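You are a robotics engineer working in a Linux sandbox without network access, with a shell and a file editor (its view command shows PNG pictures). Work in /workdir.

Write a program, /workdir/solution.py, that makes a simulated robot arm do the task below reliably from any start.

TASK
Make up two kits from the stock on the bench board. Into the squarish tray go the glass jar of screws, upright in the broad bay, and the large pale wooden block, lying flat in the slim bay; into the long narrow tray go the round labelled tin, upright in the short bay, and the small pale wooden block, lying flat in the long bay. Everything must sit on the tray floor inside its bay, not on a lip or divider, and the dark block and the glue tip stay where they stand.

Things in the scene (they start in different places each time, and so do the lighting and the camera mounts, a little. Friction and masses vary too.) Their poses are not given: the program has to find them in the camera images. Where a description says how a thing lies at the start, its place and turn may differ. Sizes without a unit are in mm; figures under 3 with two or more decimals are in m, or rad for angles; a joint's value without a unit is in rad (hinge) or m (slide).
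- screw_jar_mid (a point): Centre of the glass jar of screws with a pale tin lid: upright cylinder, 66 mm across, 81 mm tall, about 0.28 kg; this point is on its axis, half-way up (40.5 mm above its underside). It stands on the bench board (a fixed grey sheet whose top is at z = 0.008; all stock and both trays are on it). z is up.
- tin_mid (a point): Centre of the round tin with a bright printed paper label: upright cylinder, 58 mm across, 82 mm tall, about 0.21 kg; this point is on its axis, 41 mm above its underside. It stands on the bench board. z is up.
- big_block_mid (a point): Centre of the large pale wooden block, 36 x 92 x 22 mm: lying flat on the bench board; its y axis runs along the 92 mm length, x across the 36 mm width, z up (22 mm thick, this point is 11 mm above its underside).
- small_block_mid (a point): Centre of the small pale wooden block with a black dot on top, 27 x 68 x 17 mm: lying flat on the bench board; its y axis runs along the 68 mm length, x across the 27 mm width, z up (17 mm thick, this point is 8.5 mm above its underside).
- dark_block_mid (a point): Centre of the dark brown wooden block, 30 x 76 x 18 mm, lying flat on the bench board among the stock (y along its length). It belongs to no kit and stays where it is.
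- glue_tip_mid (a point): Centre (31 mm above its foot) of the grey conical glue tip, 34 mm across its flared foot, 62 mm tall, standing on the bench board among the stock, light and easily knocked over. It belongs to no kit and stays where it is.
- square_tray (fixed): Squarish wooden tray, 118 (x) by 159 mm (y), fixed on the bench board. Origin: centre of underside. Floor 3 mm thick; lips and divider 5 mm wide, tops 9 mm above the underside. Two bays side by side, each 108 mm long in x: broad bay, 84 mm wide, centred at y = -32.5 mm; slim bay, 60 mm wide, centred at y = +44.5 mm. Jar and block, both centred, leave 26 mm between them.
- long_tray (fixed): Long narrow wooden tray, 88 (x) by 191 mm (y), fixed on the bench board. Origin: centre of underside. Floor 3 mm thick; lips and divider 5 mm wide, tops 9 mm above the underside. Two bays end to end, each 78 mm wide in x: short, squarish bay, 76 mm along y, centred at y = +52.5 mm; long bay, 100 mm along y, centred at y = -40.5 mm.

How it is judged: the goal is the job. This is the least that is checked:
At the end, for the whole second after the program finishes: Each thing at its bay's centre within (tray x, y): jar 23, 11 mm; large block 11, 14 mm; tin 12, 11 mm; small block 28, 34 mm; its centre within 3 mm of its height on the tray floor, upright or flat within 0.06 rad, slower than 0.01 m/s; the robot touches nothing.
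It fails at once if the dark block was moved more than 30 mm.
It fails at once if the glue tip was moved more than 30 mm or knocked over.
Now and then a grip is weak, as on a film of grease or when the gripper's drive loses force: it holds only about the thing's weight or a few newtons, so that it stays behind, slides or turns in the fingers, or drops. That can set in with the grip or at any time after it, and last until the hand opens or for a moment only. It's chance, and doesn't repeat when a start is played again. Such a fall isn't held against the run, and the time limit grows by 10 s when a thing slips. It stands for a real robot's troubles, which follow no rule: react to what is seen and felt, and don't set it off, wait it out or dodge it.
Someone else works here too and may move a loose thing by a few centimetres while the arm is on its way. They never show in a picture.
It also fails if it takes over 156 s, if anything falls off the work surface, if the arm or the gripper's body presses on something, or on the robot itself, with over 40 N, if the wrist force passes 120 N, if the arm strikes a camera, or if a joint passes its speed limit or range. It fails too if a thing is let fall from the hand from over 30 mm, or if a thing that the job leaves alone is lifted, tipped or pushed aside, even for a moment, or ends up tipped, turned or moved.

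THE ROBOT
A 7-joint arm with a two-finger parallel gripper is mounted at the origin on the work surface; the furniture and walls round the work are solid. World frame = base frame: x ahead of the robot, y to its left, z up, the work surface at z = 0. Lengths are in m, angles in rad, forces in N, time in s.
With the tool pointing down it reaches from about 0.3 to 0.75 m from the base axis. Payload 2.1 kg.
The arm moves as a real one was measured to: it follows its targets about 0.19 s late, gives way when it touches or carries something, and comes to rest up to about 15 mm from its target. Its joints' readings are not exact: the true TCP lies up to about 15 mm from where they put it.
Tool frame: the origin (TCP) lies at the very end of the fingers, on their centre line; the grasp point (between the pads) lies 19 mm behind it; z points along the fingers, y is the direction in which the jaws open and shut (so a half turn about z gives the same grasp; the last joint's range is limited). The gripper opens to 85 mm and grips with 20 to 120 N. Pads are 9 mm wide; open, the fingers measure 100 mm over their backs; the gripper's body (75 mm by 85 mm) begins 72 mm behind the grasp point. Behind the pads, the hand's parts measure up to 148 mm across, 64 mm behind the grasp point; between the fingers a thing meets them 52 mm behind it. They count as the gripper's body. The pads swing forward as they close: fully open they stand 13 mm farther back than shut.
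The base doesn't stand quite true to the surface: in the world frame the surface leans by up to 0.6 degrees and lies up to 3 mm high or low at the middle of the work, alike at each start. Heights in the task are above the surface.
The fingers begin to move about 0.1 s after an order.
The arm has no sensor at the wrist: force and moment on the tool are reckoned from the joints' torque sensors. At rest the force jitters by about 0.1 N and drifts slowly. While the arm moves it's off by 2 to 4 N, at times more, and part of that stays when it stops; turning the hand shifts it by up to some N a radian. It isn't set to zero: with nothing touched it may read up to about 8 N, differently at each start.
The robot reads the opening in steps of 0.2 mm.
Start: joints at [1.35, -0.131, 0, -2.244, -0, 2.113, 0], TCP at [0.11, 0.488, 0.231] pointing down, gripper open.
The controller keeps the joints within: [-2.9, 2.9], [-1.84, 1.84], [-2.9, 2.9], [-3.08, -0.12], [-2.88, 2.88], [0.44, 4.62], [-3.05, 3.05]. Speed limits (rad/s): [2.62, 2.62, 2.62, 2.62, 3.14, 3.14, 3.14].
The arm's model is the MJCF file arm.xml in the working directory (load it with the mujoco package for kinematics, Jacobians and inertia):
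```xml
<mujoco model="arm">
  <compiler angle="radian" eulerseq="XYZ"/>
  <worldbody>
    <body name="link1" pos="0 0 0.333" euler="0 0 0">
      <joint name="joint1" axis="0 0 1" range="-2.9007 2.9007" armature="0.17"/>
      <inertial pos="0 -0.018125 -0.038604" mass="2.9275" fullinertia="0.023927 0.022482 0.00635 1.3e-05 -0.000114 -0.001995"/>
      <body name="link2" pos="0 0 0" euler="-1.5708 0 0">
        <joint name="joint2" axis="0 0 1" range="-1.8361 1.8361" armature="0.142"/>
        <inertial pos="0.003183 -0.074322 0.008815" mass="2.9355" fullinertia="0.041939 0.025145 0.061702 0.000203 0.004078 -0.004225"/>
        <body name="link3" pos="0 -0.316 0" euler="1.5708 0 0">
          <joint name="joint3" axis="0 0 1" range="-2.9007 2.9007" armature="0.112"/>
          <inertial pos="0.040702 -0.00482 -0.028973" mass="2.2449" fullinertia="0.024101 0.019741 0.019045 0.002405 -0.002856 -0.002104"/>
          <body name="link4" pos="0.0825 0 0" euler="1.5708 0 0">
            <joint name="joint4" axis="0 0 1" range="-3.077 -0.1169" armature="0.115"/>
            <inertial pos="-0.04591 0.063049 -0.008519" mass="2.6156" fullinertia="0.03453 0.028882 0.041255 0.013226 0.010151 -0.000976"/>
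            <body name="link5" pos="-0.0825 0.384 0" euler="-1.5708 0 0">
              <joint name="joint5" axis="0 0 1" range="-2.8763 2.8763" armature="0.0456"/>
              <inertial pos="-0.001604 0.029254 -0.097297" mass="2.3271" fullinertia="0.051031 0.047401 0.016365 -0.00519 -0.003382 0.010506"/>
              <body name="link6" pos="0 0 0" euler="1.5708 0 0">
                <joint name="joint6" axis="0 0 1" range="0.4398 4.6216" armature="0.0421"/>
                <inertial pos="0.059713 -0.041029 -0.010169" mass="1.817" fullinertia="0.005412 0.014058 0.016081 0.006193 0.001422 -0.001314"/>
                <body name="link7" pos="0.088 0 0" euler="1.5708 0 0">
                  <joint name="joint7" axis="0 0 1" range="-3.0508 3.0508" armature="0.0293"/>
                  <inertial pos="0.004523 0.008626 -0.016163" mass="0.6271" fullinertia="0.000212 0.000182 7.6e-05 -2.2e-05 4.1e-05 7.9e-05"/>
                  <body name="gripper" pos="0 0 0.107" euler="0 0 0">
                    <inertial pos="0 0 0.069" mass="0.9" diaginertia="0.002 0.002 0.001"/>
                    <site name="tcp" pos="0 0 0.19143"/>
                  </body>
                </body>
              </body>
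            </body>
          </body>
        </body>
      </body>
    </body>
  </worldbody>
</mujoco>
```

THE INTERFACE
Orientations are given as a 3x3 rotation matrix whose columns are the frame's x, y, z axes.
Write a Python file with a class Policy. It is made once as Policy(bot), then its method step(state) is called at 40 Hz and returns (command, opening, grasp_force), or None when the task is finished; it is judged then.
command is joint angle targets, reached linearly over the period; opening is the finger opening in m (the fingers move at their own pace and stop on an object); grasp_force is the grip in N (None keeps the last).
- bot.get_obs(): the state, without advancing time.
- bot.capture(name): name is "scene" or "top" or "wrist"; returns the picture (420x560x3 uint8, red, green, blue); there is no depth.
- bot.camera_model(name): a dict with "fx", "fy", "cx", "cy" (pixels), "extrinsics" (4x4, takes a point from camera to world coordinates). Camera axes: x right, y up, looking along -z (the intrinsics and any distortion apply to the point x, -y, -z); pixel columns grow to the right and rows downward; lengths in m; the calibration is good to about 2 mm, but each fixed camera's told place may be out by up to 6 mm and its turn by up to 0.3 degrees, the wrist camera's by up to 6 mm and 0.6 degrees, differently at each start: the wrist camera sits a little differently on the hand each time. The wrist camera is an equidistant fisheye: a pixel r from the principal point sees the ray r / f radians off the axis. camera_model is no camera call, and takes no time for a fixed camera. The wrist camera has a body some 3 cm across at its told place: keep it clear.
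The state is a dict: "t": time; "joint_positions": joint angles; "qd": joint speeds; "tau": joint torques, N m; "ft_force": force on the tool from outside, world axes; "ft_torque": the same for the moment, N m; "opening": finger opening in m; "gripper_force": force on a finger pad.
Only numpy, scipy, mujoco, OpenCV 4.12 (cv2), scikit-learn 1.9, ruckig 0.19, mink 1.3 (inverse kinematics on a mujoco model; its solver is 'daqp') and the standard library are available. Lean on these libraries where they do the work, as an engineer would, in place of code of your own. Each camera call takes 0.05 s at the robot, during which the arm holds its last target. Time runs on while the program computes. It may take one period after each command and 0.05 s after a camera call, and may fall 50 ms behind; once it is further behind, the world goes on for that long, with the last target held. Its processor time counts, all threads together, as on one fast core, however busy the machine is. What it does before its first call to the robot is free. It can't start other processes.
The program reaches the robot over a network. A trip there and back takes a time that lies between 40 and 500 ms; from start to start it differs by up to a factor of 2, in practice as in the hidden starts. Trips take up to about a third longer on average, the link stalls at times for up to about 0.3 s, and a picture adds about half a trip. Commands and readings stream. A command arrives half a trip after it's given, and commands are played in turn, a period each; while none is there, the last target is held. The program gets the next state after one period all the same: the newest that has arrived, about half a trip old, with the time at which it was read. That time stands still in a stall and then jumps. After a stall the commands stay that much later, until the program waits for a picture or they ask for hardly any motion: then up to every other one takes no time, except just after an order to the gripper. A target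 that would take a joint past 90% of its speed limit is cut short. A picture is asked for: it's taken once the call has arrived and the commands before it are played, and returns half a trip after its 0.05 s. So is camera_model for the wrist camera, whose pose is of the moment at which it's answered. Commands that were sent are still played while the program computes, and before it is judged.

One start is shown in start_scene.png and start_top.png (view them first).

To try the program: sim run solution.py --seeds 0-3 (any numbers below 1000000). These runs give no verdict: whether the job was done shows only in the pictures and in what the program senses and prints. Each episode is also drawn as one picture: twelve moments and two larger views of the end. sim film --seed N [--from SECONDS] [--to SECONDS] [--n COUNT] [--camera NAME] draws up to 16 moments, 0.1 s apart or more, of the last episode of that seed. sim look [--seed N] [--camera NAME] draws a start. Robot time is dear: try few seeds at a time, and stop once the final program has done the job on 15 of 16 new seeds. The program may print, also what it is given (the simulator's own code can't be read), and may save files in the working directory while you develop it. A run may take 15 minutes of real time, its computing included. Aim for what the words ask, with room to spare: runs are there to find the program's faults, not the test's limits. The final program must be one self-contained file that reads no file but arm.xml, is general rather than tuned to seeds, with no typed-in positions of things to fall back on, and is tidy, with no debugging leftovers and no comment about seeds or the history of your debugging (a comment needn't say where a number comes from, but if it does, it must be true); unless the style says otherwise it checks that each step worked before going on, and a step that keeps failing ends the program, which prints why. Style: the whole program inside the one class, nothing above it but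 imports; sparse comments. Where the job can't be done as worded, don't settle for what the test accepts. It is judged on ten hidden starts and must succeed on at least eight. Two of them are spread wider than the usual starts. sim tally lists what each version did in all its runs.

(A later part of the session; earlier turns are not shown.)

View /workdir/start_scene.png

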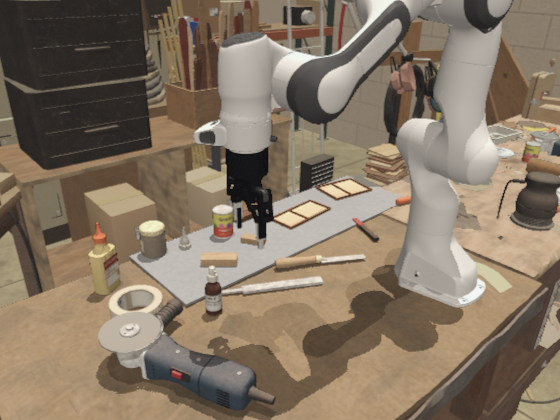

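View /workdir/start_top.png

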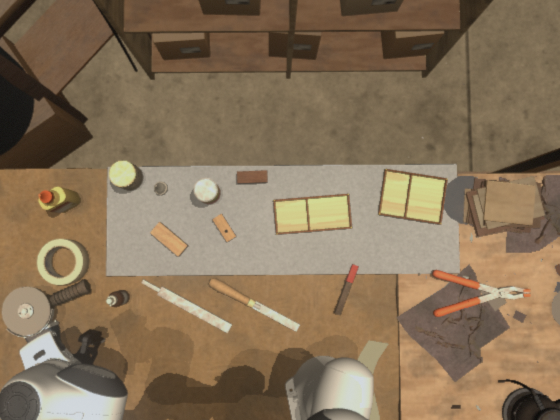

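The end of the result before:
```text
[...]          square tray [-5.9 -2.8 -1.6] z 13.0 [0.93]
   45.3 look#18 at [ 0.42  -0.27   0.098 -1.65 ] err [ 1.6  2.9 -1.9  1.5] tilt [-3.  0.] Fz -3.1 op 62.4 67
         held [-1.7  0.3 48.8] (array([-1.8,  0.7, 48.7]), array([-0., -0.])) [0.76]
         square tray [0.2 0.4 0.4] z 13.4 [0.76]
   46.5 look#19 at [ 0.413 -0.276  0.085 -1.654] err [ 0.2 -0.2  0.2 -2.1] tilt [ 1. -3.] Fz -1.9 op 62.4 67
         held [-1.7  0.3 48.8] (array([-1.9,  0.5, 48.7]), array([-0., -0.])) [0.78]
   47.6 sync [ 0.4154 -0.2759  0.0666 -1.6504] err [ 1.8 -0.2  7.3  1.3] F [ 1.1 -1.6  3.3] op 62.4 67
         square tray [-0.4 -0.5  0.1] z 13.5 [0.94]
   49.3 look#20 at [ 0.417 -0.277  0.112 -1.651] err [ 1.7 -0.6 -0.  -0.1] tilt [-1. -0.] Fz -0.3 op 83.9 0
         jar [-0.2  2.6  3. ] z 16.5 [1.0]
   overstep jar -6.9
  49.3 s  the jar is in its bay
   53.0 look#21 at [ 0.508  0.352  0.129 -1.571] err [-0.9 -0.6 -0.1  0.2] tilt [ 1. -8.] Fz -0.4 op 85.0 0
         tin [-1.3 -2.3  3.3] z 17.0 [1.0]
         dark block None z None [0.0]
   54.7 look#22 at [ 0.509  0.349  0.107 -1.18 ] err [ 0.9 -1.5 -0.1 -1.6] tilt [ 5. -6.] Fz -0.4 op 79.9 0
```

View /workdir/pics/film_31_102.png

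```bash
cd /workdir && sed -n 80,200p dev/log_451.txt; echo; head -50 dev/log_6702.txt; cat dev/tail.py
```

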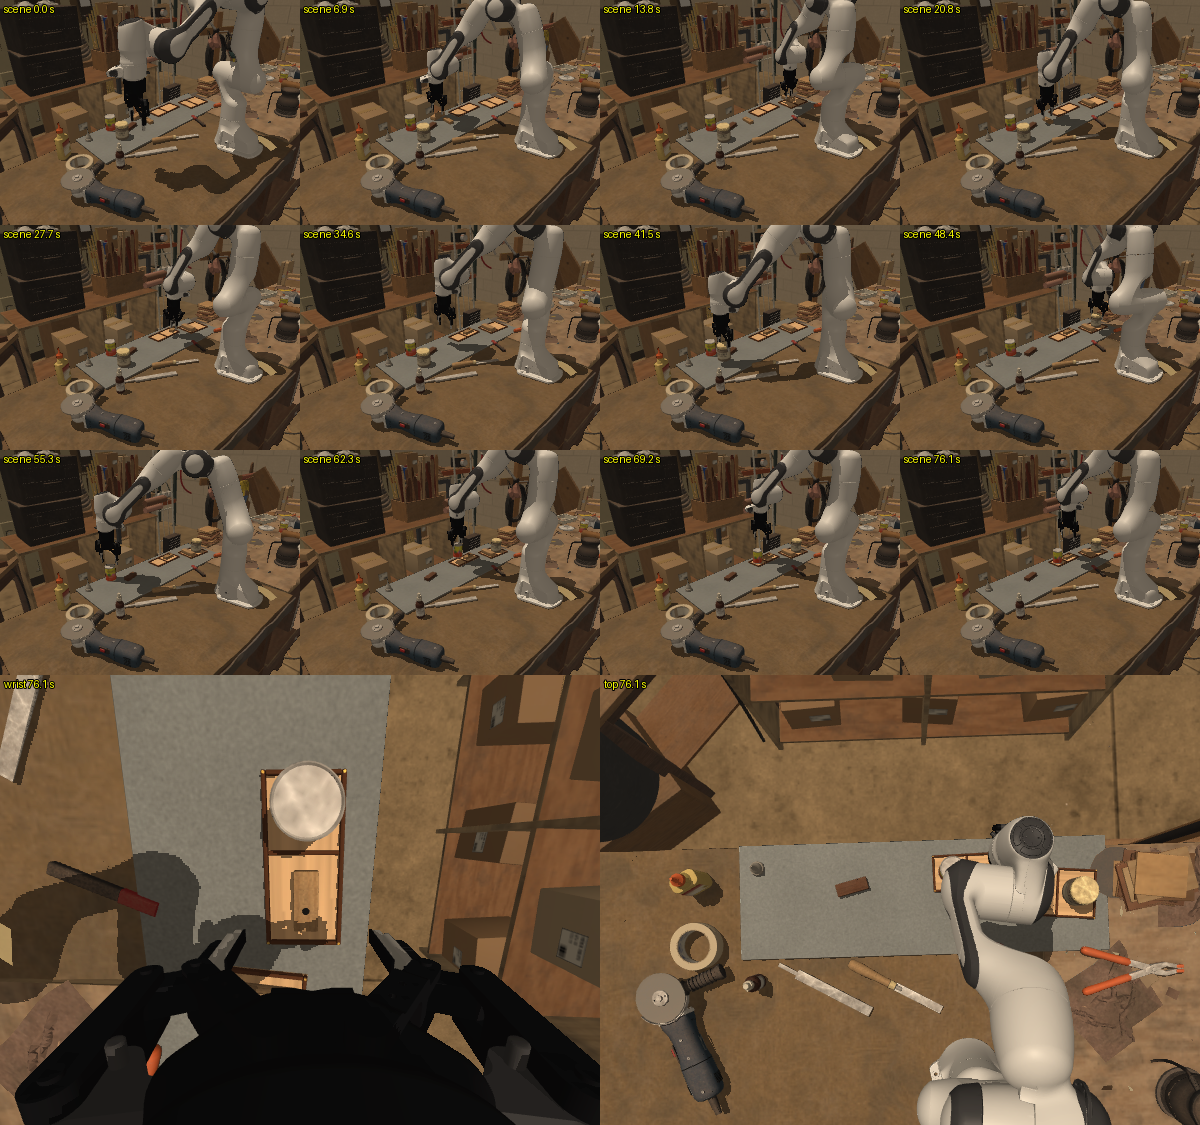

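```text
   54.7 look#22 at [ 0.509  0.349  0.107 -1.18 ] err [ 0.9 -1.5 -0.1 -1.6] tilt [ 5. -6.] Fz -0.4 op 79.9 0
         tin [-0.1  0.5 -0.3] z 16.7 [0.95]
   56.2 look#23 at [ 0.509  0.349  0.067 -1.179] err [ 1.2 -1.8 -0.1 -0.5] tilt [ 5. -7.] Fz 0.2 op 79.9 0
         tin [-0.6  0.5  0. ] z 16.7 [0.93]
   grip tin 0 0.058 0.08 yaw -1.18 0.02 gap 48 small block
   57.0 sync [ 0.5091  0.3497  0.0676 -1.1783] err [0.3 0.4 0.8 0.2] F [ 2.2 -1.5  0.3] op 55.6 65
   lift 38
   58.2 look#24 at [ 0.51   0.351  0.106 -1.179] err [ 1.2  1.2  0.8 -0.4] tilt [ 2. -8.] Fz -3.3 op 55.6 65
         held [-3.   0.  50.9] (array([-3.1, -0. , 51. ]), array([ 0.01, -0.  ])) [1.0]
         long tray [ 0.4  0.6 -0.4] z 14.9 [0.94]
   61.8 look#25 at [0.48  0.024 0.107 0.022] err [ 2.1 -2.2  1.   1.1] tilt [4. 0.] Fz -2.6 op 55.6 65
         held [-3.1 -0.  51. ] (array([-3.1, -0.4, 51.1]), array([ 0.01, -0.  ])) [1.0]
         long tray [0.2 0.5 0.6] z 15.5 [0.9]
   63.0 look#26 at [0.477 0.028 0.09  0.021] err [-0.2  1.1  0.7  0.4] tilt [ 5. -0.] Fz -1.0 op 55.6 65
         held [-3.1 -0.  51. ] (array([-3.1, -0.2, 51.1]), array([ 0.01, -0.  ])) [1.0]
   64.1 sync [0.479  0.0275 0.069  0.0215] err [1.6 0.6 5.6 0.9] F [ 0.2 -2.6  2.2] op 55.6 65
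   64.9 sync [0.4798 0.0276 0.069  0.0215] err [ 0.9  0.  10.5 -0. ] F [-1.  -2.7  5. ] op 55.6 66
         long tray [-0.4 -0.8 -0.5] z 14.9 [0.93]
   66.6 look#27 at [0.483 0.028 0.117 0.021] err [ 3.6  0.7  3.  -0.1] tilt [5. 0.] Fz -0.4 op 76.0 0
         tin [-0.4  1.3  3. ] z 17.9 [1.0]
   overstep tin -7.3
  66.6 s  the tin is in its bay
         long tray [-2.1 -0.6 -1. ] z 13.9 [0.95]
   69.3 look#28 at [ 0.478 -0.004  0.129  1.591] err [ 2.8  0.2 -0.9 -0.7] tilt [1. 1.] Fz -0.6 op 85.0 0
         tin [0.6 0.6 3. ] z 16.9 [1.0]
   overstep tin -6.7
         small block None z None [0.45, 0.36]
  69.3 s  the small block needs another look
         square tray [ 0.2 -0.7 -0. ] z 13.4 [1.0]
   72.6 look#29 at [ 0.413 -0.247  0.129 -1.651] err [-2.3  1.2  0.6  0.8] tilt [-2.  2.] Fz -0.3 op 85.0 0
         jar [ 0.1 -0.   3. ] z 16.4 [1.0]
   overstep jar -6.9
         large block [ 3.4 -5.3  3. ] z 16.4 [0.7, 0.56, 0.67, 0.62, 0.75, 0.72, 0.77]
   overstep large block -1.1
         long tray [ 0.2 -1.7  1.7] z 13.8 [0.89]
   74.6 look#30 at [ 0.477 -0.064  0.127 -1.534] err [-1.1  3.3  0.3  0.3] tilt [-5.  2.] Fz 0.2 op 85.0 0
         large block None z None [0.0, 0.0]
         small block [-0.3  0.2  3. ] z 16.8 [0.81, 0.58]
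         tin [-1.2 -0.1  3. ] z 16.8 [0.97]
   overstep small block -15.3
  74.6 s  the small block is in its bay
  74.6 s  both kits are made up
   cal True 0.9 [ -68.     4.9 -171.3] [ -72.2    5.2 -172.3]
   4.8 look#1 at [0.462 0.255 0.118 0.248] err [ 1.8 -3.7 -4.8 -6.5] tilt [-3. -1.] Fz -0.6 op 85.0 0
         large block [ 8.6  8.6 10.8] z 18.8 [1.0]
         small block [9.4 7.9 6.9] z 14.9 [1.0]
         jar [-9.5 -2.9  0.4] z 8.4 [0.89]
         dark block [12.2  6.4  5.2] z 13.2 [1.0]
   6.8 look#2 at [0.468 0.265 0.046 0.259] err [-0.4 -1.8 -2.8 -2.1] tilt [0. 0.] Fz 0.2 op 58.0 0
         large block [-0.6  1.3  0.2] z 19.0 [1.0]
   8.2 look#3 at [0.468 0.265 0.028 0.259] err [-0.2 -2.6  1.3 -0.7] tilt [-0.  0.] Fz -0.3 op 58.0 0
         large block [-0.2  0.3  0. ] z 19.0 [1.0]
   grip large block 0.02 0.036 0.058 yaw 0.26 -0.18 gap 6 jar
   9.0 sync [0.4691 0.2661 0.0292 0.2589] err [1.1 0.7 1.  0.1] F [ 0.2 -2.  -1.3] op 32.5 61
   lift 38
   10.4 look#4 at [0.47  0.266 0.069 0.259] err [ 1.3  0.1  1.3 -0.3] tilt [-0. -1.] Fz -2.3 op 32.5 61
         held [19.5  0.  10.3] (array([21. ,  0.2, 10.2]), array([ 0., -0.])) [1.0]
         square tray [-3.2 -2.1  1.2] z 15.2 [0.9]
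   14.3 look#5 at [ 0.391 -0.191  0.068 -0.183] err [-1.5  0.1  0.5  0.3] tilt [ 1. -0.] Fz -1.3 op 32.5 61
         held [21.   0.2 10.2] (array([21.1, -0.2, 10.3]), array([ 0., -0.])) [1.0, 1.0]
         square tray [ 0.5  0.3 -0.1] z 15.1 [0.91]
   15.7 look#6 at [ 0.391 -0.191  0.048 -0.183] err [ 2.4  2.  -0.2  3.4] tilt [ 2. -1.] Fz -1.6 op 32.5 61
         held [21.   0.2 10.2] (array([21. ,  0. , 10.2]), array([ 0., -0.])) [0.95, 1.0]
   17.1 sync [ 0.3919 -0.1921  0.0301 -0.1833] err [3.3 0.7 7.7 2.7] F [-0.6  0.1  6.6] op 32.5 61
         square tray [-0.7 -0.2  0.4] z 15.5 [0.97]
   18.9 look#7 at [ 0.394 -0.193  0.078 -0.183] err [ 2.4 -0.8  2.6 -0. ] tilt [1. 0.] Fz -1.3 op 44.0 0
         large block [0.4 0.4 3. ] z 18.5 [0.93, 0.64]
   overstep large block -4.0
  18.9 s  the large block is in its bay
   22.5 look#8 at [0.416 0.169 0.129 0.716] err [-3.1  1.2  0.1  1.4] tilt [-3.  1.] Fz -1.3 op 85.0 0
         small block [-0.2  1.2 -0.3] z 13.9 [1.0]
         dark block [-0.1  2.2  1.6] z 15.8 [0.98]
   24.3 look#9 at [0.418 0.169 0.036 0.721] err [-0.6 -0.1 -3.1  0.8] tilt [ 2. -1.] Fz -1.1 op 49.0 0
         small block [-0.4  2.1  0.4] z 14.3 [1.0]
   25.6 look#10 at [0.419 0.171 0.022 0.727] err [-0.1  0.1  1.5 -0.5] tilt [ 3. -2.] Fz -1.6 op 49.0 0
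         small block [0.5 0.5 0. ] z 14.3 [1.0]
   grip small block 0 0.027 0.049 yaw 0.72 -1.4 gap 58 dark block
   26.5 sync [0.4196 0.1718 0.0221 0.7266] err [ 1.   0.4  0.5 -0. ] F [ 0.4 -1.5 -1.1] op 23.4 61
   lift 38
   27.9 look#11 at [0.421 0.173 0.061 0.726] err [ 1.5  1.1  0.8 -0.2] tilt [-3. -2.] Fz -0.6 op 23.4 61
         held [-0.3  0.   7.8] (array([ 0.1, -0.2,  7.8]), array([0., 0.])) [1.0]
         long tray [-2.2 -3.4 -2. ] z 13.8 [0.85]
   31.6 look#12 at [ 0.496 -0.059  0.059 -1.402] err [-2.4  0.6 -1.5  1.3] tilt [-7. -2.] Fz -1.5 op 23.4 61
         held [ 0.1 -0.2  7.8] (array([ 0.2, -0.1,  7.8]), array([0., 0.])) [1.0, 0.85]
         long tray [-0.2  0.4 -0.7] z 13.1 [0.77]
   32.8 look#13 at [ 0.497 -0.06   0.044 -1.399] err [ 0.8  2.6 -0.7  0.9] tilt [-4. -3.] Fz -2.3 op 23.4 61
         held [ 0.1 -0.2  7.8] (array([-0.2, -0. ,  7.8]), array([0., 0.])) [0.88, 0.81]
   34.1 sync [ 0.4983 -0.0608  0.0265 -1.3992] err [2.7 1.4 8.6 2.5] F [-0.7  0.5  4.2] op 23.4 62
         long tray [-0.  -1.   1.9] z 15.0 [0.84]
   35.9 look#14 at [ 0.5   -0.061  0.072 -1.4  ] err [ 2.   0.3  0.3 -0.4] tilt [-6. -2.] Fz -1.7 op 35.0 0
         small block [-0.6 -0.1  3. ] z 18.0 [0.98, 0.88]
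   overstep small block -15.0


import pickle, os, time, traceback
Base = Policy
class Policy(Base):
    def __init__(s, bot):
        s.rec=[]; s.log=[]; s.fits=[]; super().__init__(bot); s.cur=None
    def make_view(s,image,camera,T,fisheye):
        v=Base.make_view(image,camera,T,fisheye); v.i=len(s.rec)
        s.rec.append(dict(image=image,camera=camera,state=s.state,fits=[],shift=s.shift.copy(),map=dict(s.map),view=v)); return v
    def look(s,*a):
        w=s.way.copy(); v=super().look(*a); e=s.way-w
        vprint(f"   {s.state['t']:.1f} look#{v.i} at",s.way.round(3),'err',(e*1e3).round(1),'tilt',(s.hand[:2,2]*1e3).round(0),'Fz',round(s.state['ft_force'][2],1),'op',round(s.state['opening']*1e3,1),round(s.state['gripper_force']))
        return v
    def sync(s,learn=True):
        w=s.way.copy(); super().sync(learn)
        vprint(f"   {s.state['t']:.1f} sync",s.way.round(4),'err',((s.way-w)*1e3).round(1),'F',np.round(s.state['ft_force'],1),'op',round(s.state['opening']*1e3,1),round(s.state['gripper_force']))
    def fit(s,view,name,T,*a):
        r=super().fit(view,name,T,*a); s.rec[view.i]['fits'].append((name,r[0],r[1])); return r
    def locate(s,view,name,g,*a,**k):
        n=len(s.rec[view.i]['fits']); r=super().locate(view,name,g,*a,**k); f=s.rec[view.i]['fits'][n:]
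        vprint('        ',name,None if r is None else ((r[:3,3]-g[:3,3])*1e3).round(1),'z',None if r is None else round(r[2,3]*1e3,1),[round(float(x[2]),2) for x in f])
        return r
    def in_hand(s,view,name,held):
        n=len(s.rec[view.i]['fits']); r=super().in_hand(view,name,held); f=s.rec[view.i]['fits'][n:]
        vprint('         held',(held[:3,3]*1e3).round(1),None if r is None else ((r[:3,3]*1e3).round(1),r[:2,2].round(2)),[round(float(x[2]),2) for x in f])
        return r
    def calibrate(s,v):
        m=s.mount[:3,3].copy(); super().calibrate(v); print('   cal',s.calibrated,round(max(f[2] for f in s.rec[v.i]["fits"]),2),(m*1e3).round(1),(s.mount[:3,3]*1e3).round(1))
    def overstep(s,*a):
        r=super().overstep(*a)
        if len(a)>2: print('   overstep',a[0],round(r*1e3,1))
        return r
    def deliver(s,name,T,p,*a):
        print('   grip',name,p.grip.offset,p.grip.width,round(p.grip.opening,3),'yaw',round(p.yaw,2),round(p.put_yaw,2),'gap',round(p.gap*1e3),p.nearest); s.dl=1
        return (yield from super().deliver(name,T,p,*a))
    def route(s,name,start,*a):
        r=super().route(name,start,*a)
        if getattr(s,'dl',0): print('   lift',round((r[0,2]-start[2])*1e3)); s.dl=0
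        return r
    def step(s,st):
        try: r=super().step(st)
        except Exception: print(traceback.format_exc()); r=None
        s.log.append((st,s.command.copy(),s.opening,getattr(s,'q',None)))
        w=s.opening==0 and st['opening']>.011 and st['gripper_force']<30 and getattr(s,'payload',0)>0
        if w!=getattr(s,'w',False): print('   weak',w,round(st['t'],2),round(st['gripper_force'],1),st['opening']); s.w=w
        if r is None:
            open(f"dev/log_{int(abs(s.rec[0]['camera']['extrinsics'][0][3])*1e7%1e4)}.txt",'w').write('\n'.join(LINES))
            for x in s.rec:
                v=x.pop('view'); x.update(T=v.T,free=(v.free>.5)&(v.lips<.5),fisheye=v.fisheye,hand=getattr(v,'hand',None))
            tag='%d'%(abs(s.rec[0]['camera']['extrinsics'][0][3])*1e7%1e4)
            pickle.dump((s.rec,s.log,s.board,s.board_half),open(f'dev/r_{tag}.pkl','wb')); print('tag',tag,'friction',s.friction.round(2).tolist())
        return r
np.set_printoptions(suppress=True,linewidth=200)

import builtins
LINES=[]
def vprint(*a):
    LINES.append(' '.join(map(str,a)))
    if VERB: builtins.print(*a)
def print(*a):
    LINES.append(' '.join(map(str,a))); builtins.print(*a)
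```

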